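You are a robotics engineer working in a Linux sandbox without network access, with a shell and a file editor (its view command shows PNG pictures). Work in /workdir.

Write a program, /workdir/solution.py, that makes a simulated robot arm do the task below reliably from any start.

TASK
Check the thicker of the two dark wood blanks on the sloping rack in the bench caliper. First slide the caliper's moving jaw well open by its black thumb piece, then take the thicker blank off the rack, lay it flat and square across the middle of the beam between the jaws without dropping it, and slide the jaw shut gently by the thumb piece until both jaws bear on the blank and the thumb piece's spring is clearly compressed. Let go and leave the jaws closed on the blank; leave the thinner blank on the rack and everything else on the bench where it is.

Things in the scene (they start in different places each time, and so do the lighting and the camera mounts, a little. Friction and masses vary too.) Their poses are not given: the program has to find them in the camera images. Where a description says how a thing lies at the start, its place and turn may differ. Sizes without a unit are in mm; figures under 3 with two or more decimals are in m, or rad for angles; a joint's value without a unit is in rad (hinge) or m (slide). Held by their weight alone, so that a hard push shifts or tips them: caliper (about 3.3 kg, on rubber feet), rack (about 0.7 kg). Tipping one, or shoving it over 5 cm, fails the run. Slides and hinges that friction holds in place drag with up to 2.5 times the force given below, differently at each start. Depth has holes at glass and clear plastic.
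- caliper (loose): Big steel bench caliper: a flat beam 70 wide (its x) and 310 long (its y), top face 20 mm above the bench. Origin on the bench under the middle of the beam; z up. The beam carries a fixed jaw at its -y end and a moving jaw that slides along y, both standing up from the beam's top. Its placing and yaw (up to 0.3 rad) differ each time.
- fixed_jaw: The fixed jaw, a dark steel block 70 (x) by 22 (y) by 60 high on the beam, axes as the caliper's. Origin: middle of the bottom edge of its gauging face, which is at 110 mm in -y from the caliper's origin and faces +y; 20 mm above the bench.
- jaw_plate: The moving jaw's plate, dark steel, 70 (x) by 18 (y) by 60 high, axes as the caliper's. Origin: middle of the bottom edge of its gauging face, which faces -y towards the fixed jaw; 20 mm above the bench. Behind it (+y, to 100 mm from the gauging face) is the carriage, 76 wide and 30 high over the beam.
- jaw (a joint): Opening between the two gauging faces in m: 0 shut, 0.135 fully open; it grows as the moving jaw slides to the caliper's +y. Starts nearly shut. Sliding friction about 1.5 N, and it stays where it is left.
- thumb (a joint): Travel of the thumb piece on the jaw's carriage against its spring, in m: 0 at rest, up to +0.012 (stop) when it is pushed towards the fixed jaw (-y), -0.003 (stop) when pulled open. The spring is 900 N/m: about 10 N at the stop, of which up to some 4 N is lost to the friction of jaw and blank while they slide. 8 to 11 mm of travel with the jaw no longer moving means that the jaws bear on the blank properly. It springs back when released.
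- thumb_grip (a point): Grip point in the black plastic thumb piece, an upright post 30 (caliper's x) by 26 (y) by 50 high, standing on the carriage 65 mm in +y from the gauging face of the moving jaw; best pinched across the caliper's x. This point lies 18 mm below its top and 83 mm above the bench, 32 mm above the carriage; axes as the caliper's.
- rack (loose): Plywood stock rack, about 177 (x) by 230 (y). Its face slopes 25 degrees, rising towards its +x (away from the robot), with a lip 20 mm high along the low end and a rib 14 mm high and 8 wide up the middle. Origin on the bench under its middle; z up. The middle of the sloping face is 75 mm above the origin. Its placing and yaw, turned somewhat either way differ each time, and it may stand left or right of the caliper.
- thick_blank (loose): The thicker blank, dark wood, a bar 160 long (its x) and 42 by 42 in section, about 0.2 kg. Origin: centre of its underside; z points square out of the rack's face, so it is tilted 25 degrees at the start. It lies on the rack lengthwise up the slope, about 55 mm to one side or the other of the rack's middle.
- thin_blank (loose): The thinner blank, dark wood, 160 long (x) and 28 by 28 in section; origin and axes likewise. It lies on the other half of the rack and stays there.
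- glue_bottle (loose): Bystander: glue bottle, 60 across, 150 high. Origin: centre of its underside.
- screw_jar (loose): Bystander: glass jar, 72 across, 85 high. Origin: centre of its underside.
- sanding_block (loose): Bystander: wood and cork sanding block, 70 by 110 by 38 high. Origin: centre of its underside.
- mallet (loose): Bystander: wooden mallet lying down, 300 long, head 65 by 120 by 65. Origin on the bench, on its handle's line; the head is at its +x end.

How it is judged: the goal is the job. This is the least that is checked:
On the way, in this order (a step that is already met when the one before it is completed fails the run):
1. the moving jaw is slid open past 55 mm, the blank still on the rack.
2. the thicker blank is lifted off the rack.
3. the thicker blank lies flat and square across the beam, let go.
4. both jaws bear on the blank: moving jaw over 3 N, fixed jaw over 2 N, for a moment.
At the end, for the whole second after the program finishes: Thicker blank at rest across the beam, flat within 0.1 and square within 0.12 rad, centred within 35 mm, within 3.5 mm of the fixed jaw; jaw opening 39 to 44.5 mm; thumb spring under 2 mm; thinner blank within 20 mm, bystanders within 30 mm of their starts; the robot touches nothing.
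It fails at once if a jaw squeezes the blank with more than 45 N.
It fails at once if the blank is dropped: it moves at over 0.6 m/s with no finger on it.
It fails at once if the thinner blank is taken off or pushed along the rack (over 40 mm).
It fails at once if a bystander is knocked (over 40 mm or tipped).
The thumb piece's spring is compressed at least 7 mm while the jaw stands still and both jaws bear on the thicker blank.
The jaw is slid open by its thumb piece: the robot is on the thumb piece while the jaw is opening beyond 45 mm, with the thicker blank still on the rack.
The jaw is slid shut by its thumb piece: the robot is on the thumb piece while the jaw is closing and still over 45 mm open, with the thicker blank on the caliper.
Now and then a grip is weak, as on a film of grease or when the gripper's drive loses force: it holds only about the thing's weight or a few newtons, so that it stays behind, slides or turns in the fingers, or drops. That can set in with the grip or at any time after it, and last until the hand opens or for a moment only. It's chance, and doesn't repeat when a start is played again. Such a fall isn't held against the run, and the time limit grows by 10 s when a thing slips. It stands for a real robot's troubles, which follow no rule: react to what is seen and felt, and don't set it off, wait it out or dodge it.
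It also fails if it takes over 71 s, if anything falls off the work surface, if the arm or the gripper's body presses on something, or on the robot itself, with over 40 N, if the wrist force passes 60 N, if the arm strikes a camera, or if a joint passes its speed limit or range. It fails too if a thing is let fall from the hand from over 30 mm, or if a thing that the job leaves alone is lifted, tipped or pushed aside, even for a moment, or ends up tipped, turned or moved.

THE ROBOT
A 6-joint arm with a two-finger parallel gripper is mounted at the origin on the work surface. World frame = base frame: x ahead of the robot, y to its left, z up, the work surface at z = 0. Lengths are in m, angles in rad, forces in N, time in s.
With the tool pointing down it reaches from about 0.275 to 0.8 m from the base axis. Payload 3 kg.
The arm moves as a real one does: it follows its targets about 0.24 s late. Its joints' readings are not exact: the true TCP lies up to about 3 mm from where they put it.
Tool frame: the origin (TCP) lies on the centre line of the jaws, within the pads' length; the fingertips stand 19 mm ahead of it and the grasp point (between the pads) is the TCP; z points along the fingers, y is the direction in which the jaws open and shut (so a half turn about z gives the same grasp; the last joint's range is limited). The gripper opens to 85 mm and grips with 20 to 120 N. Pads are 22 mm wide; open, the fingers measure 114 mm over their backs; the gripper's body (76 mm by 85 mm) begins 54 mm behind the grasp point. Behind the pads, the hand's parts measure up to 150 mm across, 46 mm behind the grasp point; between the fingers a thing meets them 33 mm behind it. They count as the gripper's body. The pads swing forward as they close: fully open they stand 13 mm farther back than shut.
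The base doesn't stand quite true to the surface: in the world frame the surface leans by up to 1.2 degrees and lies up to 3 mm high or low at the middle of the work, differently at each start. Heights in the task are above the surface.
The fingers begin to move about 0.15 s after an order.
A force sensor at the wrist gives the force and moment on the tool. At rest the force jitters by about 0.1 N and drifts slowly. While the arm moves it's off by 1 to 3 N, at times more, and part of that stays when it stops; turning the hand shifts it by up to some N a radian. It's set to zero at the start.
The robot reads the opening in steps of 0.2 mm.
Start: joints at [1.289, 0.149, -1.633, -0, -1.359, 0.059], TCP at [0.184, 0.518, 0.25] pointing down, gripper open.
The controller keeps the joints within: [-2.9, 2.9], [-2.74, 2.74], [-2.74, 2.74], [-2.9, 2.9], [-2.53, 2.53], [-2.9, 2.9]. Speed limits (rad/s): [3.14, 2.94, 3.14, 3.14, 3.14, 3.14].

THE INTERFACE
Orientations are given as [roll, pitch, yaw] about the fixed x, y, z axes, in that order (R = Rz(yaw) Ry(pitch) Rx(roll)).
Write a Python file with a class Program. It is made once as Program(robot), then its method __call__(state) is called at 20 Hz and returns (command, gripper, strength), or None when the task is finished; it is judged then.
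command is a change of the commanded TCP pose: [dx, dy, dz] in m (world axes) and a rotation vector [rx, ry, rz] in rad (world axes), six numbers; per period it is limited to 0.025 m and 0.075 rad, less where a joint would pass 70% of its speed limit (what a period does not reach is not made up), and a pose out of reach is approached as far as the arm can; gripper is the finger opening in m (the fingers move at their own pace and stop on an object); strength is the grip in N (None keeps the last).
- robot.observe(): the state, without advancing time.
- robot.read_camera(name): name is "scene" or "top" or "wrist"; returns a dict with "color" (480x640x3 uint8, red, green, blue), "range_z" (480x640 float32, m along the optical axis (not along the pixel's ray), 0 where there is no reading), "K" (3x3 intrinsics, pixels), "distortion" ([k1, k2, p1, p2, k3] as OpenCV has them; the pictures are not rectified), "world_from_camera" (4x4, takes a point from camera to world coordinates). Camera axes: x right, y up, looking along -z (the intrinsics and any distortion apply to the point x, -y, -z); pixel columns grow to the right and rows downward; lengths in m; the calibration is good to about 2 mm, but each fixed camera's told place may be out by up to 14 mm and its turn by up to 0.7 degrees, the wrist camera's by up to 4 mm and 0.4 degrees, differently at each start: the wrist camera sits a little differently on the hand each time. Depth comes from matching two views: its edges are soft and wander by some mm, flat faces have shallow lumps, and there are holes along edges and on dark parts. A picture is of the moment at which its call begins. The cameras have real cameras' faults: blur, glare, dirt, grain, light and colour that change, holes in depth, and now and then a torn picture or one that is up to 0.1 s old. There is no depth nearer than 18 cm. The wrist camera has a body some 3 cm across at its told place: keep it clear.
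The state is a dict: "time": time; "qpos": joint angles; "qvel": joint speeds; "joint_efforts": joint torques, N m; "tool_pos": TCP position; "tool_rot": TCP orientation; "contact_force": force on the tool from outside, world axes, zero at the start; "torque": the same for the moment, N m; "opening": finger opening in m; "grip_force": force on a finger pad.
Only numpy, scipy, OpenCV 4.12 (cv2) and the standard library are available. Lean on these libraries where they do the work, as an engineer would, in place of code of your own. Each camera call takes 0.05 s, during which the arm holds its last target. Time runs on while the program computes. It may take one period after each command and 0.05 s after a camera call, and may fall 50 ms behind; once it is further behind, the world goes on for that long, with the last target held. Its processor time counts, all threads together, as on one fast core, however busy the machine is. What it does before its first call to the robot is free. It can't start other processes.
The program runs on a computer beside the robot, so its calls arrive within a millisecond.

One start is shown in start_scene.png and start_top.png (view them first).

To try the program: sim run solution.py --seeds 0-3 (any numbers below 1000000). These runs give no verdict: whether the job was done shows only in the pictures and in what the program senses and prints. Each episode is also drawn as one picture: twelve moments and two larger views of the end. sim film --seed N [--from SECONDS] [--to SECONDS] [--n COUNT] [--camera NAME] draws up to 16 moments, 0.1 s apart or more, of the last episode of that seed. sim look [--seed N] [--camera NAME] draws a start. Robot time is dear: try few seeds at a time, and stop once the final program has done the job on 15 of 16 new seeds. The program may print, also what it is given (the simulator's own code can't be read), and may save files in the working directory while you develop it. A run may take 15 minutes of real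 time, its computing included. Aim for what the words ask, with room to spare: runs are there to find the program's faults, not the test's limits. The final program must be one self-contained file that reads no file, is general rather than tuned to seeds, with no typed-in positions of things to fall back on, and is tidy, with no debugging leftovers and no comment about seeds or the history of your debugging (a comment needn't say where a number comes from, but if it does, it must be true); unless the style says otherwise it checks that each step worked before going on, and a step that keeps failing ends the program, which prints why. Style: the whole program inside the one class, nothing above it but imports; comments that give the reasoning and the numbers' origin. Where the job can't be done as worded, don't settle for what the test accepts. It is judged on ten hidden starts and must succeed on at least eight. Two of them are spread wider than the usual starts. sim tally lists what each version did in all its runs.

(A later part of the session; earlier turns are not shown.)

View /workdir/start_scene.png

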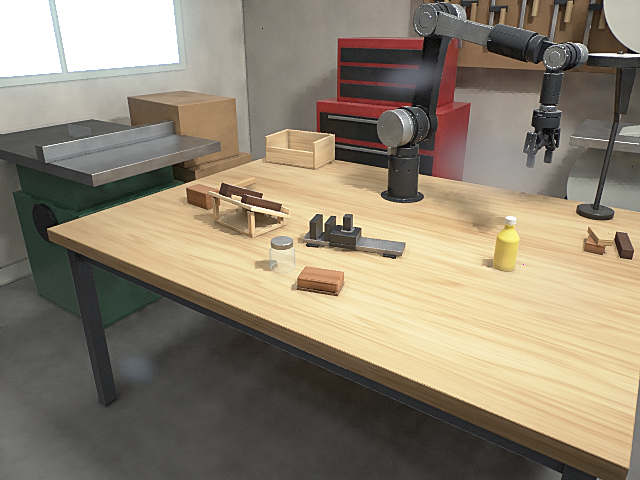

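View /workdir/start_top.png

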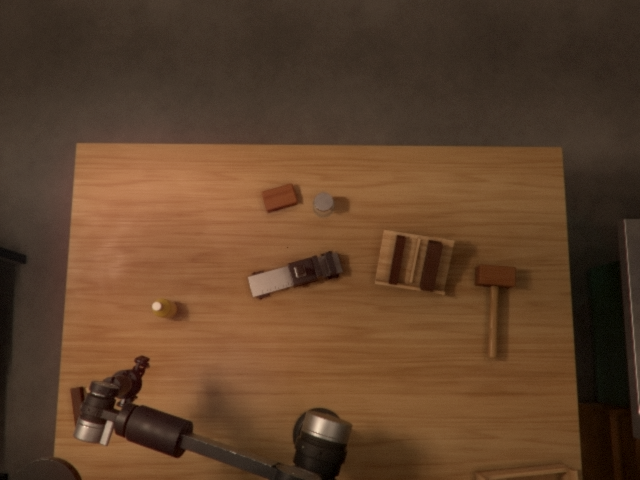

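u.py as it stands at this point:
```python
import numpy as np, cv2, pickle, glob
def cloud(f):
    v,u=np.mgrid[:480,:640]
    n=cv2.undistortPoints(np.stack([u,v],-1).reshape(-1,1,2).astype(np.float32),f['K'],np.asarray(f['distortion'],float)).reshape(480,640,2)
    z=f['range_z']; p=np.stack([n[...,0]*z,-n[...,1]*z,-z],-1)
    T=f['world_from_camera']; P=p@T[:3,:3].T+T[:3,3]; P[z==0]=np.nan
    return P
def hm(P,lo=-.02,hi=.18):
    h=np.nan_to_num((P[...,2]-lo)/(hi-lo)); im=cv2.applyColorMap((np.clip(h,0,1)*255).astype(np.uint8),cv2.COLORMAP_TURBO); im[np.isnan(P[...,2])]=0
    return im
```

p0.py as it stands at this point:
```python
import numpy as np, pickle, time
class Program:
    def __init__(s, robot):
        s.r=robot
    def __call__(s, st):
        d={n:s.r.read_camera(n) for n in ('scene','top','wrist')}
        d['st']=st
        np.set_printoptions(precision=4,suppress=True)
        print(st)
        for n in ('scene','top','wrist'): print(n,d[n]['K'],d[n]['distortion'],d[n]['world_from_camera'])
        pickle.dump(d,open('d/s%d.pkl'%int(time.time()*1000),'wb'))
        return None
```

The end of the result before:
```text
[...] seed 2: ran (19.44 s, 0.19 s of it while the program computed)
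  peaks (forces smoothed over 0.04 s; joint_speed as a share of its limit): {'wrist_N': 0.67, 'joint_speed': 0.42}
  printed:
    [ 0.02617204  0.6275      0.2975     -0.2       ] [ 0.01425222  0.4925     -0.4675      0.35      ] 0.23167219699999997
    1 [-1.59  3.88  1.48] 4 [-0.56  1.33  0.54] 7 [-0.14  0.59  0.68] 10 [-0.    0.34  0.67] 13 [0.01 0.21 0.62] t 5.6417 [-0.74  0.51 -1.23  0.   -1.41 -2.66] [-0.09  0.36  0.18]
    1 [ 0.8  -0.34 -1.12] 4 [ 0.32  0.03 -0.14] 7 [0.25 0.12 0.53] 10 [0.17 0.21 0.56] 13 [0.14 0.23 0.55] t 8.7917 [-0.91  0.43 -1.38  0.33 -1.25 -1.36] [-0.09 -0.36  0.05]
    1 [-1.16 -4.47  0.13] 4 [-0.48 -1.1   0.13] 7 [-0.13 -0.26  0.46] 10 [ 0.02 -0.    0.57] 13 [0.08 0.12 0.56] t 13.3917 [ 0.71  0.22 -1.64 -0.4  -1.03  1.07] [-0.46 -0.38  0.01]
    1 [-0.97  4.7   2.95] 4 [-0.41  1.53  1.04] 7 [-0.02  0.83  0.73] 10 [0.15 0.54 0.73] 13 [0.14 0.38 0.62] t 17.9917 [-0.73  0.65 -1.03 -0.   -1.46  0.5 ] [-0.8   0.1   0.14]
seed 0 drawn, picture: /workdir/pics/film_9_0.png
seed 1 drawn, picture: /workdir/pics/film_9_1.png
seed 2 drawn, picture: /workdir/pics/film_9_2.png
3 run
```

```bash
cd /workdir; ls d; python3 -c "
from u import *
for i,fn in enumerate(['d/w-0.252.pkl',glob.glob('d/w0.12*')[0]]):
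    d=pickle.load(open(fn,'rb'))
    cv2.imwrite('a%d.png'%i,np.vstack([np.hstack([d[n][0]['color'][...,::-1],hm(cloud(d[n][0]))]) for n in ('c90','c0','r')]))
"
```

View /workdir/a0.png

View /workdir/a1.png

```text
s1799188508377.pkl
s1799188508399.pkl
s1799188508453.pkl
s1799188508456.pkl
s1799188511547.pkl
s1799188511561.pkl
w-0.252.pkl
w-0.467.pkl
w0.128.pkl
```

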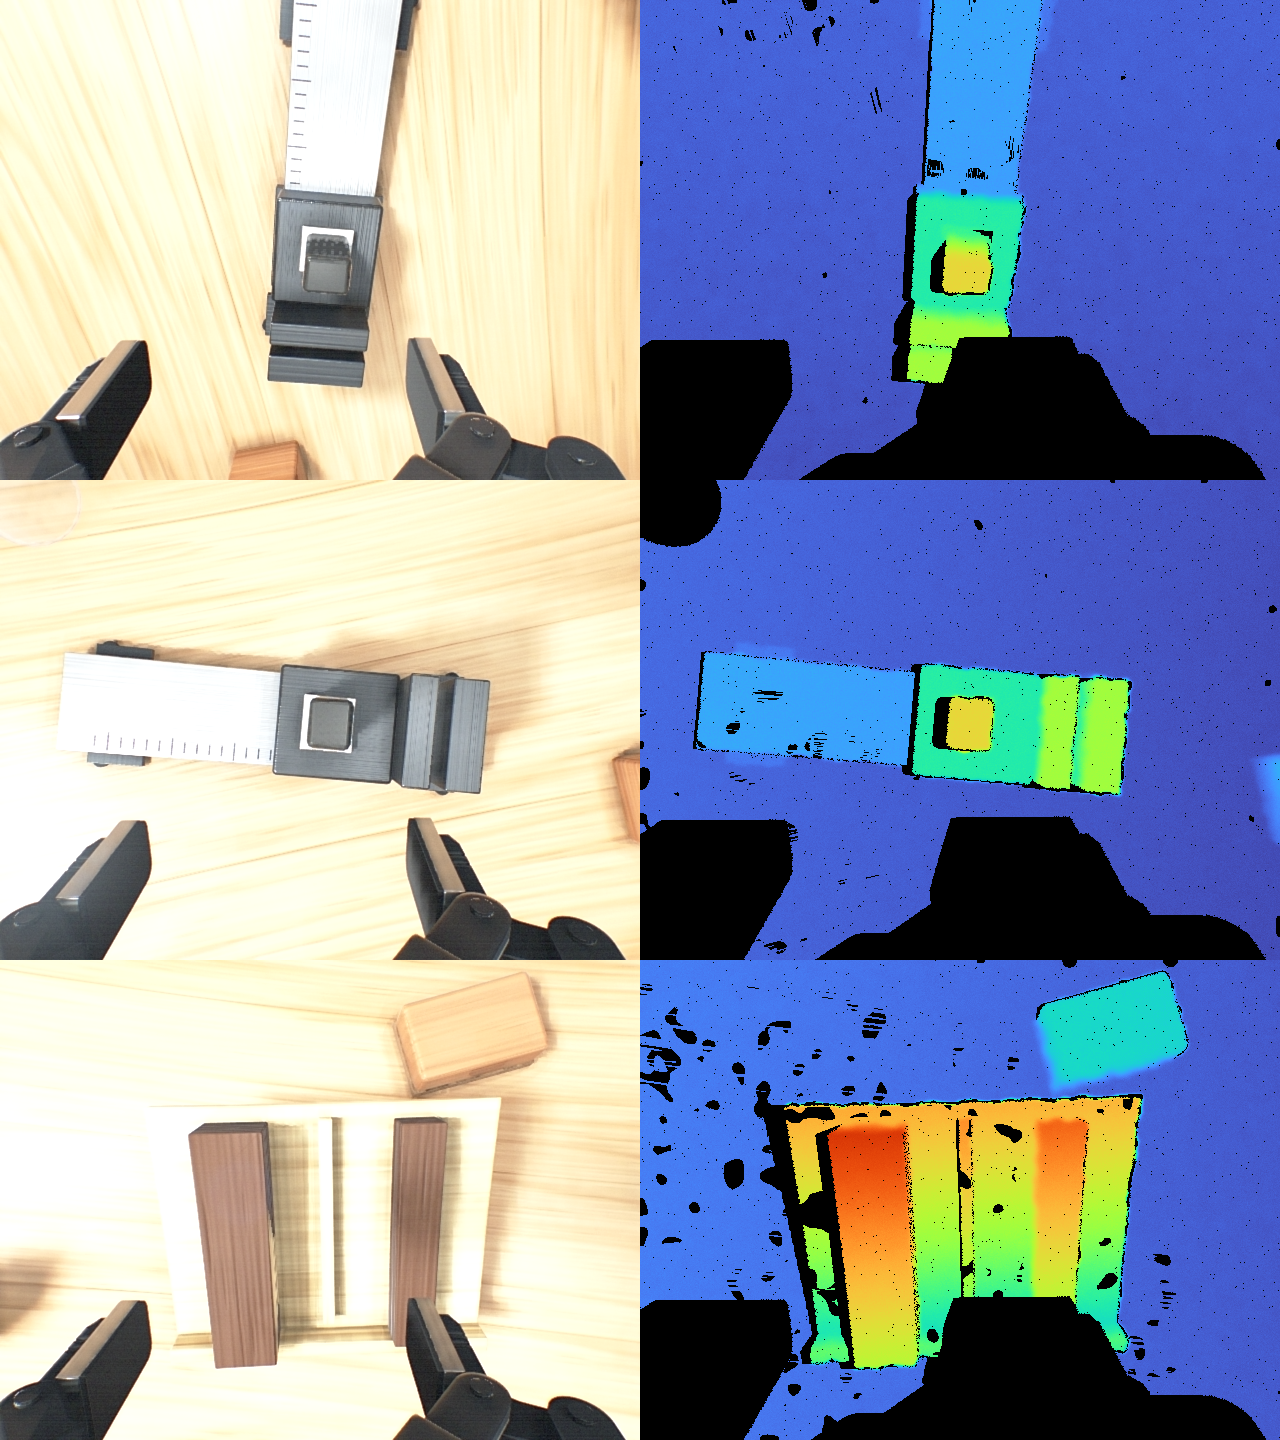

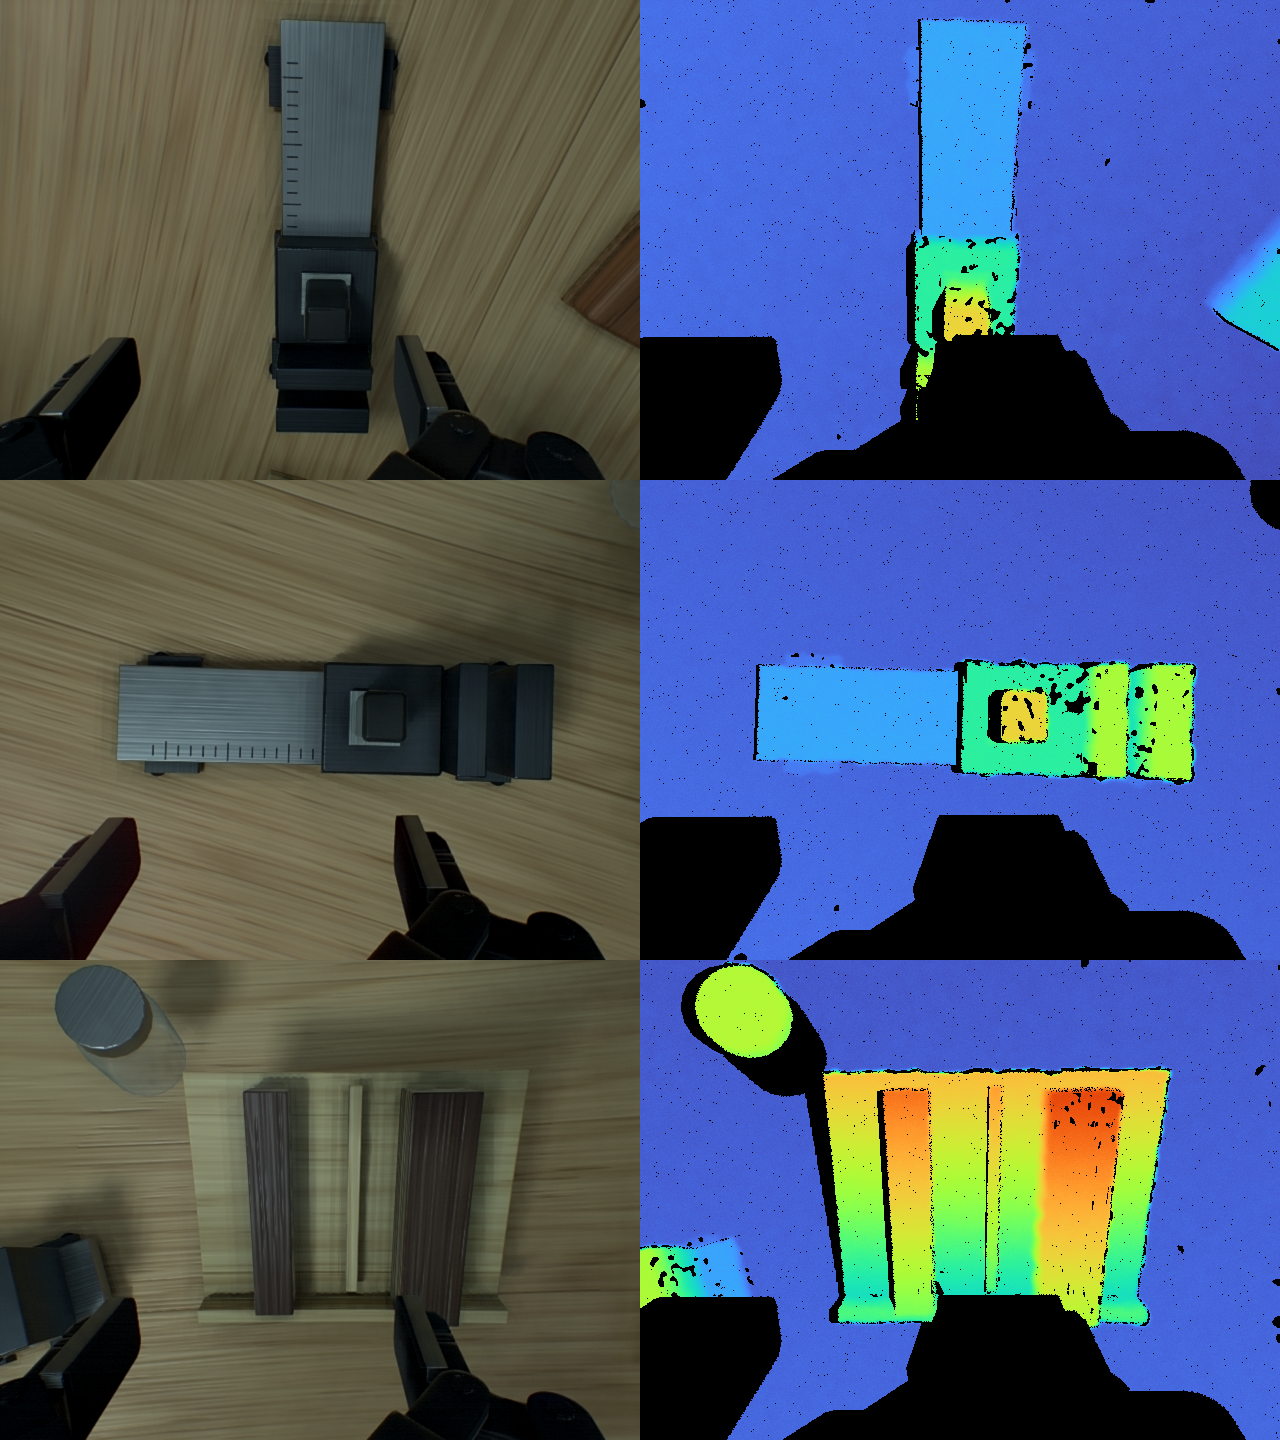

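```bash
cd /workdir; cat > solution.py <<'E'
import cv2
import numpy as np
from scipy import ndimage, stats
from scipy.spatial.transform import Rotation


class Program:
    """Gauges the thicker blank in the bench caliper.

    The top camera tells roughly where caliper and rack stand, the wrist camera measures them
    and checks each step, and the wrist force ends every move that makes contact. The job is one
    generator that yields a command per period. Units are m, rad, N and s.
    """

    PERIOD = 0.05

    # Sizes from the task's description; the four heights are above the bench.
    BEAM_TOP, CARRIAGE_TOP, JAW_TOP, THUMB_TOP = 0.020, 0.050, 0.080, 0.101
    FIXED_FACE_Y, FIXED_JAW_WIDTH, THUMB_BEHIND_FACE = -0.110, 0.022, 0.065
    THUMB_WIDTH, THUMB_GRIP_HEIGHT, SPRING_RATE = 0.030, 0.083, 900.0
    BLANK_LENGTH, BLANK_SIDE = 0.160, 0.042
    RACK_SLOPE = np.radians(25)

    # 10 mm short of the jaw's stop. Fingers opened 56 mm round the blank are 85 mm over their
    # backs and their links wider, so anything under 112 mm is opened again.
    OPEN_GAP, LEAST_GAP = 0.125, 0.112
    # The middle of the 8 to 11 mm of spring travel that the task calls proper.
    SPRING_TRAVEL = 0.0095
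    # The TCP this far under the blank's top keeps the tips (19 mm ahead) 7 mm off its support.
    GRASP_DEPTH = 0.016
    # The blank hangs 26 mm under the TCP and has to clear the loaded rack, some 160 mm high.
    TRAVEL_HEIGHT = 0.215
    TRIES = 4

    def __init__(self, robot):
        self.robot = robot
        self.state = robot.observe()
        self.pos, self.rot = self.tool_pose()  # the commanded pose, kept by adding up commands
        self.opening, self.strength = 0.085, 40.0
        self.camera_error = np.zeros(3)  # what the wrist camera's points are off by, tool axes
        self.camera_mount = None  # the wrist camera's told place, tool axes
        self.origin = self.axes = self.gap = None  # the caliper as last seen
        self.steps = self.job()

    def __call__(self, state):
        self.state = state
        try:
            return next(self.steps), self.opening, self.strength
        except StopIteration:
            self.say("done: the jaws are closed on the thicker blank")
        except RuntimeError as reason:
            self.say(f"giving up: {reason}")
        return None

    def say(self, text):
        print(f"[{self.state['time']:5.1f} s] {text}")

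    # ------------------------------------------------------------------ the job

    def job(self):
        camera = self.robot.read_camera("wrist")["world_from_camera"]
        self.camera_mount = self.rot.inv().apply(camera[:3, 3] - self.pos)
        rack, calipers = self.survey(self.snapshot("top"))
        yield from self.find_caliper(calipers)
        yield from self.calibrate_camera()
        yield from self.open_jaw()
        yield from self.load_blank(*rack)
        yield from self.close_jaw()

    def find_caliper(self, candidates):
        for self.origin, self.axes in candidates:
            self.gap = 0.01  # it starts nearly shut
            for side in (0.0, 0.03):
                points = yield from self.look(self.thumb_top(side), self.hand(self.axes))
                if self.measure_caliper(points):
                    self.say(f"caliper at {self.origin.round(3)}, {self.gap * 1e3:.1f} mm open")
                    return
        raise RuntimeError("the caliper was not found")

    def calibrate_camera(self):
        """The mount's error turns with the hand and the thumb piece doesn't, so seeing the piece
        again after the quarter turn that pinching it needs anyway gives that error's x and y."""
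        first, first_rot = self.thumb_top(), self.rot
        points = yield from self.look(first, self.thumb_hand())
        second = self.find_thumb(self.over_bench(points)[0])
        if second is None:
            return  # the fingers' clearance and their centring by force cover the error
        turn = (self.rot.as_matrix() - first_rot.as_matrix())[:2, :2]
        error = np.linalg.solve(turn, (self.on_caliper(*second, self.THUMB_TOP) - first)[:2])
        # 4 mm of place, 2 mm from 0.4 degrees and 2 mm of calibration: more is a bad reading.
        if np.linalg.norm(error) < 0.010:
            self.camera_error = np.append(error, 0.0)
            self.origin = self.origin - first_rot.apply(self.camera_error)

    def open_jaw(self):
        for _ in range(self.TRIES):
            free = yield from self.pinch_thumb()
            if free is not None:
                # Pulled, the thumb piece gives up to 3 mm before the jaw follows.
                yield from self.slide(self.OPEN_GAP - self.gap + 0.002, 0.08, free, 12.0)
            yield from self.release_thumb()
            yield from self.inspect_caliper()
            self.say(f"jaw opened to {self.gap * 1e3:.1f} mm")
            if self.gap > self.LEAST_GAP:
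                return
        raise RuntimeError("the jaw would not slide open")

    def load_blank(self, rack_origin, rack_axes):
        # The thick blank's top is about 75 + 42 mm above the rack's origin.
        spot = rack_origin + [0.0, 0.0, 0.115]
        face = rack_axes * Rotation.from_euler("y", -self.RACK_SLOPE)
        blank = yield from self.search_blank(spot, self.hand(face), 0.31, 0.04)
        for _ in range(self.TRIES):
            along = yield from self.pick_blank(*blank)
            if along is None:
                blank = yield from self.search_blank(blank[0], self.rot, 0.31, 0.08)
                continue
            spot = yield from self.place_blank(along)
            blank = None
            if np.linalg.norm((spot - self.origin)[:2]) < 0.16:
                blank = self.find_blank((yield from self.inspect_caliper()))
            if blank is None:
                blank = yield from self.search_blank(spot, self.hand(self.axes), 0.40, 0.15)
            if self.lies_across_beam(blank):
                self.say("the blank lies across the beam")
                return
            self.say(f"the blank is at {blank[0].round(3)}, not in place: taking it again")
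        raise RuntimeError("the blank could not be laid across the beam")

    def close_jaw(self):
        for _ in range(self.TRIES):
            free = yield from self.pinch_thumb()
            pressed = free is not None and (yield from self.press_home(free))
            yield from self.release_thumb()
            blank = self.find_blank((yield from self.inspect_caliper()))
            self.say(f"jaw closed to {self.gap * 1e3:.1f} mm")
            if blank is not None and not self.lies_across_beam(blank):
                raise RuntimeError("the blank left its place as the jaw closed")
            if pressed and abs(self.gap - self.BLANK_SIDE) < 0.003:
                return
        raise RuntimeError("the jaws could not be made to bear on the blank")

    # ------------------------------------------------------------------ the thumb piece

    def pinch_thumb(self):
        """Grips the thumb piece; returns the free hand's force reading, or None on a miss."""
        grip = self.thumb_top() - self.axes.apply([0, 0, self.THUMB_TOP - self.THUMB_GRIP_HEIGHT])
        hand = self.thumb_hand()
        self.opening, self.strength = self.THUMB_WIDTH + 0.026, 20.0
        yield from self.move(grip + [0, 0, 0.06], hand)
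        if not (yield from self.move(grip, hand, 0.10, self.bump_guard())):
            return None
        yield from self.settle()
        free = yield from self.mean_force()
        # The weakest grip first, while the hand centres itself, so the caliper isn't dragged.
        self.opening = 0.0
        for tick in range(20):
            self.strength = 20.0 if tick < 14 else 50.0
            yield self.step(self.give_way(free))
        return free if self.holds(self.THUMB_WIDTH) else None

    def slide(self, distance, speed, free, limit):
        """Takes the thumb piece along the beam, unless it is lost or resists with over `limit`."""
        way = self.axes.apply([0, np.sign(distance), 0])
        for share in self.profile(abs(distance) / speed):
            if (free - self.force()) @ way > limit or not self.holds(self.THUMB_WIDTH):
                yield self.step(way * ((self.tool_pose()[0] - self.pos) @ way))
                break
            yield self.step(way * abs(distance) * share + self.give_way(free))
        for _ in range(9):  # about twice the arm's lag
            yield self.step(self.give_way(free))

    def press_home(self, free):
        way = self.axes.apply([0, -1, 0])
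        start = self.tool_pose()[0]
        reach = self.gap - self.BLANK_SIDE
        yield from self.slide(-(reach + 0.002), 0.05, free, 9.0)
        for i in range(100):
            yield self.step(way * 0.0002 + self.give_way(free))
            f = (free - self.force()) @ way
            if i % 4 == 0: print("   %.1f %.2f" % (((self.tool_pose()[0] - start) @ way - reach) * 1e3, f), end=";")
            if f > 14: break
        yield from self.slide(0.009, 0.03, free, 20.0)
        return True

    def release_thumb(self):
        yield from self.open_fingers(self.THUMB_WIDTH + 0.026)
        yield from self.move(self.pos + [0, 0, 0.06], self.rot, 0.25)

    # ------------------------------------------------------------------ the blank

    def pick_blank(self, top, axes, points):
        """Lifts the blank; returns how far along it (tool x) the grip is, or None on a miss."""
        hand = self.hand(axes)
        grasp, along, self.opening = self.plan_grasp(top, hand, points)
        self.strength = 20.0
        above = grasp - hand.apply([0, 0, 0.065])
        yield from self.move(above, hand)
        if (yield from self.move(grasp, hand, 0.10, self.bump_guard())):
            yield from self.settle()
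            free = yield from self.mean_force()
            self.opening = 0.0
            for tick in range(18):
                self.strength = 20.0 if tick < 12 else 60.0
                yield self.step(self.give_way(free))
            if self.holds(self.BLANK_SIDE):
                # Straight up leads away from the rack's face and from its lip alike.
                rest = self.pos
                yield from self.move(rest + [0, 0, 0.015], hand, 0.06)
                yield from self.settle()
                if self.holds(self.BLANK_SIDE) and self.state["grip_force"] > 15.0:
                    return along
                if self.holds(self.BLANK_SIDE):
                    yield from self.move(rest, hand, 0.02, self.bump_guard(5.0))
        self.say("no firm hold on the blank")
        yield from self.open_fingers(self.BLANK_SIDE + 0.018)
        yield from self.move(above, hand, 0.2)
        return None

    def plan_grasp(self, top, hand, points):
        """The grasp nearest the blank's middle, where its weight can't turn it, that leaves room
        for the hand. On the rack the first choice is free; a fallen blank may lie by anything."""
        options = []
        for along in (0.0, -0.02, 0.02, -0.04, 0.04, -0.055, 0.055):
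            for depth in (self.GRASP_DEPTH, 0.006):
                grasp = top + hand.apply([along, 0, depth])
                x, y, z = hand.inv().apply(points[::3] - grasp).T
                x, y = abs(x), abs(y)
                for opening in (0.068, 0.054):
                    # The hand's sizes from the robot's description, with some 3 mm to spare.
                    fingers = (x < 0.016) & (y > 0.027) & (y < opening / 2 + 0.018) & (z < 0.009)
                    links = (x < 0.022) & (y < opening / 2 + 0.030) & (z < -0.028)
                    body = (x < 0.045) & (y < 0.075) & (z < -0.046)
                    hits = np.count_nonzero(fingers | links | body)
                    if hits < 8:  # a few stray points always hang along depth edges
                        return grasp, np.array([along, 0, depth]), opening
                    options.append((hits, grasp, np.array([along, 0, depth]), opening))
        return min(options, key=lambda option: option[0])[1:]

    def place_blank(self, along):
        """Lays the held blank midway between the jaws; returns where to look for it next."""
        def lost():
            return not self.holds(self.BLANK_SIDE)

        hand = self.hand(self.axes)
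        top = self.on_caliper(0, self.FIXED_FACE_Y + self.gap / 2, self.BEAM_TOP + self.BLANK_SIDE)
        goal = top + hand.apply(along)
        route = [(np.append(self.pos[:2], self.TRAVEL_HEIGHT), self.rot, 0.25),
                 (np.append(goal[:2], self.TRAVEL_HEIGHT), hand, 0.35),
                 (goal + [0, 0, 0.075], hand, 0.25)]
        for pos, rot, speed in route:
            if not (yield from self.move(pos, rot, speed, lost)):
                self.say("the blank slipped from the fingers")
                return np.append(self.pos[:2], self.BLANK_SIDE)
        yield from self.settle(0.002)
        yield from self.move(goal + [0, 0, 0.025], hand, 0.08, self.bump_guard(6.0))
        yield from self.settle()
        free = yield from self.mean_force()
        while (self.force() - free)[2] < 3.5 and not lost():
            height = self.pos[2] - goal[2]
            if height < -0.02:
                raise RuntimeError("the beam was not felt under the blank")
            yield self.step([0, 0, -(0.025 if height > 0.005 else 0.010) * self.PERIOD])
        print("touch", (self.tool_pose()[0] - goal) * 1e3)
        yield self.step([0, 0, self.tool_pose()[0][2] - self.pos[2] - 0.0007])
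        yield from self.open_fingers(self.BLANK_SIDE + 0.014)
        yield from self.move(self.pos + [0, 0, 0.09], hand, 0.2)
        return top

    def search_blank(self, spot, hand, distance, spread):
        for shift in ([0, 0], [-1, 0], [0.7, 0], [0, 1], [0, -1]):
            target = spot + spread * np.append(shift, 0.0)
            blank = self.find_blank((yield from self.look(target, hand, distance)))
            if blank is not None:
                return blank
        raise RuntimeError("the thicker blank was not found")

    def lies_across_beam(self, blank):
        """Flat and centred well inside the task's 0.1 rad and 35 mm, and so nearly square that
        the jaws will do the rest."""
        top, axes, _ = blank
        x, y, z = self.axes.inv().apply(top - self.origin)
        length, _, normal = (self.axes.inv() * axes).as_matrix().T
        print("   blank", np.round([x, y, z], 4), length.round(3), normal.round(3))
        return (abs(x) < 0.022 and 0 < y - self.FIXED_FACE_Y < self.gap
                and abs(z - self.BEAM_TOP - self.BLANK_SIDE) < 0.008
                and abs(length[1]) < 0.09 and normal[2] > np.cos(0.07))

    # ------------------------------------------------------------------ frames

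    def on_caliper(self, x, y, z):
        return self.origin + self.axes.apply([x, y, z])

    def thumb_top(self, side=0.0):
        y = self.FIXED_FACE_Y + self.gap + self.THUMB_BEHIND_FACE
        return self.on_caliper(0, y + side, self.THUMB_TOP)

    @staticmethod
    def hand(axes, turn=0.0):
        """The tool pointing down a thing's z; with no turn it pinches across the thing's y."""
        return axes * Rotation.from_euler("xyz", [np.pi, 0, turn])

    def thumb_hand(self):
        """Of the two quarter turns, the one that leaves the last joint nearer mid-range."""
        bearing = np.arctan2(self.origin[1], self.origin[0]) - self.axes.as_euler("xyz")[2]
        return self.hand(self.axes, np.copysign(np.pi / 2, bearing))

    # ------------------------------------------------------------------ motion and touch

    def tool_pose(self):
        return np.array(self.state["tool_pos"]), Rotation.from_euler("xyz", self.state["tool_rot"])

    def force(self):
        return np.array(self.state["contact_force"])

    def mean_force(self):
        readings = []
        for _ in range(4):
            yield self.step()
            readings.append(self.force())
        return np.mean(readings, axis=0)

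    def holds(self, width):
        return abs(self.state["opening"] - width) < 0.005

    def bump_guard(self, limit=10.0):
        """A test for unplanned contact; motion alone shifts the reading by about 3 N."""
        before = self.force()
        return lambda: np.linalg.norm(self.force() - before) > limit

    def give_way(self, free):
        """A small shift that eases the force across the pads and along the fingers."""
        load = self.rot.inv().apply(self.force() - free) * [0, 1, 1]
        load -= np.clip(load, -1.5, 1.5)
        return self.rot.apply(np.clip(load * 1.2e-5, -0.0003, 0.0003))

    def step(self, shift=(0.0, 0.0, 0.0), turn=(0.0, 0.0, 0.0)):
        self.pos = self.pos + shift
        self.rot = Rotation.from_rotvec(turn) * self.rot
        return np.concatenate([shift, turn])

    def profile(self, time_at_peak_speed):
        """Each period's share of a move that starts and ends smoothly (half a cosine)."""
        ticks = int(max(time_at_peak_speed * np.pi / 2, 0.2) / self.PERIOD) + 1
        return np.diff(-np.cos(np.linspace(0, np.pi, ticks + 1))) / 2

    def move(self, pos, rot, speed=0.42, stop=None):
        """A straight move; halts where the arm is, and returns False, if `stop` fires.
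        0.42 m/s and 1.3 rad/s are inside the 0.5 and 1.5 that the commands are limited to."""
        shift, turn = pos - self.pos, (rot * self.rot.inv()).as_rotvec()
        for share in self.profile(max(np.linalg.norm(shift) / speed, np.linalg.norm(turn) / 1.3)):
            if stop is not None and stop():
                yield self.step(np.clip(self.tool_pose()[0] - self.pos, -0.014, 0.014))
                return False
            yield self.step(shift * share, turn * share)
        return True

    def settle(self, creep=0.00015):
        """Waits until the lagging arm moves less than `creep` in a period."""
        for tick in range(30):
            pos, rot = self.tool_pose()
            yield self.step()
            new_pos, new_rot = self.tool_pose()
            # A turn counts by how far it moves a point at the camera's viewing distance.
            moved = np.linalg.norm(new_pos - pos) + 0.2 * (new_rot * rot.inv()).magnitude()
            if tick >= 3 and moved < creep:
                return

    def open_fingers(self, opening):
        self.opening = opening
        for _ in range(20):
            yield self.step()
            if self.state["opening"] > opening - 0.003:
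                return

    # ------------------------------------------------------------------ seeing

    def look(self, target, hand, distance=0.27):
        """The wrist camera's points of `target`, from `distance` (there is no depth under 0.18).
        The fingers hide the picture's lower third; a line of sight that leans 0.16 rad towards
        them, where the camera leans 0.33, puts the target in the middle of the rest."""
        pos = target - hand.apply(self.camera_mount + distance * np.array([-0.16, 0.0, 0.99]))
        if np.linalg.norm((pos - self.pos)[:2]) > 0.16 and self.pos[2] < self.TRAVEL_HEIGHT - 0.02:
            yield from self.move(np.append(self.pos[:2], self.TRAVEL_HEIGHT), self.rot)
        self.opening = 0.085
        for _ in range(2):
            yield from self.move(pos, hand)
            yield from self.settle(0.0003)
            # What the controller cuts from a command is never made up, so after such a move the
            # sum of commands is restarted from where the free arm has really come to rest.
            real_pos, real_rot = self.tool_pose()
            if np.linalg.norm(real_pos - pos) < 0.003 and (real_rot * hand.inv()).magnitude() < 0.015:
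                break
            yield from self.settle(0.0001)
            self.pos, self.rot = self.tool_pose()
            print("resync", self.pos - pos)
        return self.snapshot("wrist")[0] - self.rot.apply(self.camera_error)

    def inspect_caliper(self):
        """Measures the caliper afresh from over its gap; glare and holes move with the view."""
        for x, y in ((0, 0), (0.03, 0.03), (-0.03, -0.02)):
            target = self.on_caliper(x, y + self.FIXED_FACE_Y + self.gap / 2 + 0.025, self.THUMB_TOP)
            points = yield from self.look(target, self.hand(self.axes))
            if self.measure_caliper(points):
                return points
        raise RuntimeError("the caliper could not be measured")

    def snapshot(self, camera):
        """World points and their colours. The median of three pictures outvotes a torn one."""
        frames = [self.robot.read_camera(camera) for _ in range(3)]
        low, middle, high = np.sort([frame["range_z"] for frame in frames], axis=0)
        depth = np.where(middle > 0, middle, high)
        keep = depth > 0
        keep[::2, ::2] = keep[1::2, 1::2] = False  # half the pixels are plenty, and time is short
        rows, columns = np.nonzero(keep)
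        frame = frames[-1]
        pixels = np.column_stack([columns, rows]).astype(np.float32)[:, None]
        rays = cv2.undistortPoints(pixels, frame["K"], np.asarray(frame["distortion"], float))[:, 0]
        local = np.column_stack([rays[:, 0], -rays[:, 1], -np.ones(len(rays))]) * depth[keep, None]
        pose = frame["world_from_camera"]
        colours = np.mean([frame["color"][keep] for frame in frames], axis=0)
        return local @ pose[:3, :3].T + pose[:3, 3], colours

    @staticmethod
    def fit_plane(points, height, bands):
        """(a, b, c) of z = a x + b y + c, refitted to the points within ever narrower bands."""
        terms = np.column_stack([points[:, :2], np.ones(len(points))])
        plane = np.array([0.0, 0.0, height])
        for band in bands:
            near = abs(points[:, 2] - terms @ plane) < band
            plane = np.linalg.lstsq(terms[near], points[near, 2], rcond=None)[0]
        return plane

    @staticmethod
    def plane_axes(plane, direction):
        """Axes with z square to the plane and x as near as can be to `direction`."""
        normal = np.array([-plane[0], -plane[1], 1.0])
        return Rotation.align_vectors([normal, direction], [[0, 0, 1], [1, 0, 0]], [np.inf, 1])[0]

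    @staticmethod
    def plan_view(cells, values):
        """A map of the mean value in each cell; empty cells copy the nearest full one."""
        shape = cells.max(axis=0) + 1
        index = np.ravel_multi_index(cells.T, shape)
        count = np.bincount(index, minlength=shape.prod()).reshape(shape)
        mean = np.bincount(index, values, shape.prod()).reshape(shape) / np.maximum(count, 1)
        nearest = ndimage.distance_transform_edt(count == 0, return_indices=True)[1]
        return mean[tuple(nearest)].astype(np.float32)

    @staticmethod
    def span(values):
        """Middle and size of a face from its outline, which holes in it don't shift."""
        low, high = np.percentile(values, [1.5, 98.5], axis=0)
        return (low + high) / 2, (high - low) / 0.97

    def survey(self, cloud):
        """Rough poses of the rack and of the likeliest calipers, by matching plan views of their
        described shapes with the top camera's. By height alone the mallet passes for a caliper,
        so greyness counts too: steel lacks the red over blue that wood has."""
        points, colours = cloud
        near = np.all(abs(points - [0.56, 0, 0]) < [0.42, 0.72, 0.22], axis=1)  # the arm's reach
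        points, colours = points[near], colours[near]
        bench = self.fit_plane(points, np.median(points[:, 2]), (0.03, 0.015, 0.01))
        warmth = (colours[:, 0] - colours[:, 2]) / (colours.sum(axis=1) + 30)
        cell, corner = 0.006, points[:, :2].min(axis=0)
        cells = ((points[:, :2] - corner) / cell).astype(int)
        height = self.plan_view(cells, points[:, 2] - points[:, :2] @ bench[:2] - bench[2])
        grey = self.plan_view(cells, np.clip(2 * (0.9 - warmth / np.median(warmth)), 0, 1))
        weight = 0.04  # the wrong colour costs as much as 40 mm of the wrong height
        seen = np.dstack([height, weight * grey])

        def rack(x, y):
            inside = (abs(x) < 0.088) & (abs(y) < 0.115)
            top = 0.09 + x * np.tan(self.RACK_SLOPE)  # the face, plus the blanks on average
            return inside * top, 0 * x, (abs(x) < 0.105) & (abs(y) < 0.13)

        def caliper(x, y):
            inside = (abs(x) < 0.036) & (y > -0.135) & (y < 0.155)
            top = np.where(y < 0, 0.065, self.BEAM_TOP)  # jaws and carriage blur into one hump
            return inside * top, inside * weight, (abs(x) < 0.065) & (abs(y) < 0.165)

        def matches(model, count):
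            u, v = np.mgrid[-26:27, -30:31] * cell
            yaws, costs = np.arange(-0.7, 0.71, 0.07), []
            for c, s in zip(np.cos(yaws), np.sin(yaws)):
                *layers, mask = np.float32(model(c * u + s * v, c * v - s * u))
                cost = cv2.matchTemplate(seen, np.dstack(layers), cv2.TM_SQDIFF, mask=mask)
                costs.append(cost / mask.sum())
            costs, poses = np.array(costs), []
            for _ in range(count):
                k, i, j = np.unravel_index(costs.argmin(), costs.shape)
                place = corner + np.array([i + 26.5, j + 30.5]) * cell
                print("   match", place.round(3), yaws[k].round(2), costs.min() ** .5)
                poses.append((np.append(place, 0.0), Rotation.from_euler("z", yaws[k])))
                costs[:, max(i - 12, 0):i + 13, max(j - 12, 0):j + 13] = np.inf
            return poses

        return matches(rack, 1)[0], matches(caliper, 3)

    def over_bench(self, points):
        """The points in the caliper's last known frame, set down on the bench as seen now, and
        that frame: heights then hold whatever the bench's lean and the camera's error."""
        low = points[abs(points[:, 2]) < 0.03][::10]
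        if len(low) < 100:
            raise RuntimeError("the wrist camera does not see the bench")
        bench = self.fit_plane(low, np.median(low[:, 2]), (0.010, 0.005, 0.003))
        origin = np.append(self.origin[:2], self.origin[:2] @ bench[:2] + bench[2])
        axes = self.plane_axes(bench, self.axes.apply([1, 0, 0]))
        return axes.inv().apply(points - origin), origin, axes

    def find_thumb(self, local):
        """(x, y) of the thumb piece's top, the one patch of its size at its height, or None."""
        x, y, z = local.T
        top = local[(abs(z - self.THUMB_TOP) < 0.006) & (abs(x) < 0.06) & (abs(y - 0.02) < 0.12), :2]
        if len(top) < 100:
            return None
        cells = tuple(((top - top.min(axis=0)) / 0.005).astype(int).T)
        filled = np.zeros(np.max(cells, axis=1) + 1, bool)
        filled[cells] = True
        labels = ndimage.label(filled, np.ones((3, 3)))[0][cells]
        for label in np.flatnonzero(np.bincount(labels) >= 100):
            middle, size = self.span(top[labels == label])
            print("   thumb", middle.round(4), size.round(4), (labels == label).sum())
            if np.all(abs(size - [self.THUMB_WIDTH, 0.026]) < 0.007):
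                return middle
        return None

    def measure_caliper(self, points):
        """Updates the caliper's pose and gap, if all of its parts are seen where they belong."""
        local, origin, axes = self.over_bench(points)
        thumb = self.find_thumb(local)
        if thumb is None:
            return False
        local = local[(abs(local[:, 0] - thumb[0]) < 0.065) & (local[:, 2] > 0.014)]

        # Beam, carriage and jaws share a centre line: fit it through their slices' middles.
        middles = []
        for level, width in ((self.BEAM_TOP, 0.07), (self.CARRIAGE_TOP, 0.076), (self.JAW_TOP, 0.07)):
            face = local[abs(local[:, 2] - level) < 0.004]
            for y in np.arange(-0.15, 0.16, 0.006):
                xs = face[abs(face[:, 1] - y) < 0.003, 0]
                if len(xs) > 80:
                    middle, size = self.span(xs)
                    if abs(size - width) < 0.006:
                        middles.append((middle, y))
        if len(middles) < 10:
            return False
        lean, offset = stats.theilslopes(*np.transpose(middles), method="joint")[:2]
        turn = Rotation.from_euler("z", -np.arctan(lean))
        under_thumb = np.array([offset + lean * thumb[1], thumb[1], 0.0])

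        # The fixed jaw is what stands at jaw height beyond the moving jaw's gauging face.
        x, y, z = turn.inv().apply(local - under_thumb).T
        ys = y[(abs(z - self.JAW_TOP) < 0.004) & (abs(x) < 0.03) & (y < -self.THUMB_BEHIND_FACE - 0.003)
               & (abs(y + thumb[1] - self.FIXED_FACE_Y + 0.011) < 0.045)]
        if len(ys) < 150:
            return False
        middle, size = self.span(ys[abs(ys - np.percentile(ys, 50, method="nearest")) < 0.018])
        print("   fixed", round(middle, 4), round(size, 4), len(middles), "thumb off line", round(thumb[0] - under_thumb[0], 4))
        if abs(size - self.FIXED_JAW_WIDTH) > 0.006:
            return False
        face_y = middle + self.FIXED_JAW_WIDTH / 2
        self.gap = -face_y - self.THUMB_BEHIND_FACE
        self.axes = axes * turn
        self.origin = origin + axes.apply(under_thumb) + self.axes.apply([0, face_y - self.FIXED_FACE_Y, 0])
        print("   caliper", self.origin.round(4), self.axes.as_euler("xyz").round(3), self.camera_error.round(4))
        return True

    def find_blank(self, points):
        """The thicker blank as (middle of its top face, axes, points), or None. No other flat face
        here measures 160 by 42 mm (the thinner blank's is 28 wide), so this finds it on the rack,
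        the beam or the bench, in any light."""
        points = points[(points[:, 2] > -0.03) & (np.linalg.norm(points - self.pos, axis=1) < 0.6)]
        cell = 0.002
        cells = ((points[:, :2] - points[:, :2].min(axis=0)) / cell).astype(int)
        height = cv2.medianBlur(self.plan_view(cells, points[:, 2]), 3)
        # Faces part where the height map is steeper than 50 degrees.
        slope = np.hypot(*np.gradient(height, cell))
        patches = ndimage.label(ndimage.binary_opening((slope < 1.2) & (height > 0.02), iterations=2))[0]
        labels = patches[tuple(cells.T)]
        best, least = None, 1.0
        for label in np.flatnonzero(np.bincount(labels)[1:] > 800) + 1:
            face = points[labels == label]
            plane = self.fit_plane(face, 0.0, (1.0, 0.008, 0.004, 0.002))
            # Take back the rim that the slope test shaved off.
            face = points[ndimage.binary_dilation(patches == label, iterations=2)[tuple(cells.T)]]
            face = face[abs(face[:, 2] - face[:, :2] @ plane[:2] - plane[2]) < 0.003]
            if len(face) < 800:
                continue
            axes = self.plane_axes(plane, [1, 0, 0])
            flat = axes.inv().apply(face)
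            _, (a, b), degrees = cv2.minAreaRect(np.float32(flat[:, :2]))
            axes = axes * Rotation.from_euler("z", degrees + (90 if a < b else 0), degrees=True)
            if axes.apply([1, 0, 0])[:2] @ face[0, :2] < 0:  # x away from the robot, as the hand's
                axes = axes * Rotation.from_euler("z", np.pi)
            middle, size = self.span(axes.inv().apply(face))
            misfit = np.max(abs(size[:2] - [self.BLANK_LENGTH, self.BLANK_SIDE]) / [0.016, 0.007])
            if misfit < 2.5: print("   face", size.round(4), axes.apply(middle).round(4), axes.as_euler("xyz").round(3))
            if misfit < least:
                best, least = (axes.apply(middle), axes, points), misfit
        return best
E
cat > mk.py <<'E'
# builds dev.py: the solution plus logging of states and wrist frames
import sys
src=open('solution.py').read().replace('class Program:','class Base:')
src+='''
import pickle,time
class Program(Base):
    def __init__(s,robot):
        s.log=[]; s.fr=[]; rc=robot.read_camera
        class R:
            observe=staticmethod(robot.observe)
            @staticmethod
            def read_camera(n):
                f=rc(n); s.fr.append((n,s.state['time'],s.pos,f)); return f
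        super().__init__(R)
    def __call__(s,st):
        r=None
        try:
            r=super().__call__(st)
            s.log.append(np.r_[st['time'],st['tool_pos'],s.pos,st['contact_force'],st['opening'],st['grip_force'],s.opening,st['torque'],st['qpos']])
        finally:
            if r is None:
                fn='d/r%d.pkl'%(int(time.time()*1000)%10**8); print(fn); pickle.dump((np.array(s.log),s.fr),open(fn,'wb'))
        return r
'''
if len(sys.argv)>1: src+=open(sys.argv[1]).read()
open('dev.py','w').write(src)
E
cat > t.py <<'E'
from u import *
import solution,time
from scipy.spatial.transform import Rotation
class R:
    def __init__(s,fs): s.fs=fs; s.i=0
    def read_camera(s,n): s.i+=1; return s.fs[s.i%len(s.fs)]
p=solution.Program.__new__(solution.Program); p.camera_error=np.zeros(3)
for fn in sorted(glob.glob('d/s*.pkl')):
    d=pickle.load(open(fn,'rb')); p.robot=R([d['top']]); t=time.process_time(); p.survey(p.snapshot('top')); print(time.process_time()-t)
for fn in sorted(glob.glob('d/w*.pkl')):
    d=pickle.load(open(fn,'rb')); print(fn)
    for n in('c0','c90','c-90'):
        p.origin=np.r_[d['cl'][1:3],0]; p.axes=Rotation.from_euler('z',d['cl'][3]); p.gap=0
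        p.robot=R(d[n]); t=time.process_time(); print(n,p.measure_caliper(p.snapshot('')[0]),p.gap,time.process_time()-t)
    p.robot=R(d['r']); p.pos=np.r_[d['rk'][1:3],.25];t=time.process_time(); b=p.find_blank(p.snapshot('')[0]); print(p.plan_grasp(b[0],p.hand(b[1]),b[2]),time.process_time()-t)
E
python3 t.py
```

```text
   match [ 0.563 -0.183] 0.0 0.027375713
   match [0.581 0.123] 0.07 0.024098473
   match [0.575 0.201] 0.07 0.030502556
   match [ 0.473 -0.477] 0.14 0.031990338
0.522651542
   match [0.623 0.291] -0.21 0.026578967
   match [ 0.647 -0.225] -0.21 0.020372886
   match [ 0.665 -0.147] -0.21 0.028550612
   match [ 0.497 -0.465] 0.28 0.031917248
0.5135077450000001
   match [0.581 0.243] 0.07 0.026847843
   match [ 0.611 -0.255] -0.28 0.01820628
   match [ 0.635 -0.177] -0.35 0.031069545
   match [ 0.491 -0.495] 0.14 0.03362604
0.5081779760000003
   match [ 0.623 -0.243] -0.07 0.027691154
   match [0.533 0.117] 0.28 0.017163953
   match [0.509 0.195] 0.28 0.029529773
   match [0.551 0.039] 0.28 0.031985704
0.5122396600000001
   match [ 0.521 -0.141] -0.21 0.025758378
   match [0.599 0.195] -0.14 0.019390982
   match [0.611 0.273] -0.14 0.029333415
   match [ 0.515 -0.465] 0.42 0.03270937
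0.5116136279999997
   match [0.641 0.123] -0.35 0.02541036
   match [ 0.593 -0.279] -0.28 0.018217163
   match [ 0.617 -0.201] -0.28 0.028860433
   match [ 0.473 -0.471] 0.35 0.032265835
0.5104032469999997
d/w-0.252.pkl
   thumb [-0.0002 -0.0319] [0.0281 0.0245] 1050
   fixed -0.0847 0.021 45 thumb off line -0.0001
   caliper [ 0.6063 -0.249   0.0014] [ 0.018 -0.001 -0.288] [0. 0. 0.]
c0 True 0.00867931452034583 0.0662196960000001
   thumb [ 0.0022 -0.032 ] [0.0289 0.0253] 872
   fixed -0.0847 0.0226 36 thumb off line -0.0001
   caliper [ 0.6087 -0.2495  0.0013] [ 0.014  0.004 -0.288] [0. 0. 0.]
c90 True 0.008739154516510375 0.17046847599999992
   thumb [ 0.002  -0.0299] [0.0291 0.0247] 888
   fixed -0.0837 0.0202 30 thumb off line -0.0003
   caliper [ 0.6092 -0.2464  0.0015] [ 0.017 -0.008 -0.284] [0. 0. 0.]
c-90 True 0.007736364801331885 0.1589617729999997
   face [0.1572 0.0416 0.0026] [0.5411 0.2871 0.1198] [ 0.019 -0.438  0.129]
(array([0.54776035, 0.28825707, 0.10528872]), array([0.   , 0.   , 0.016]), 0.068) 0.22689511200000023
d/w-0.467.pkl
c0 False 0 0.12492553500000003
c90 False 0 0.12796779700000016
c-90 False 0 0.12777217799999985
   face [0.1583 0.027  0.003 ] [0.603  0.344  0.1029] [ 0.025 -0.435 -0.177]
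Traceback (most recent call last):
  File "/workdir/t.py", line 15, in <module>
    p.robot=R(d['r']); p.pos=np.r_[d['rk'][1:3],.25];t=time.process_time(); b=p.find_blank(p.snapshot('')[0]); print(p.plan_grasp(b[0],p.hand(b[1]),b[2]),time.process_time()-t)
                                                                                                                                  ~^^^
TypeError: 'NoneType' object is not subscriptable
```

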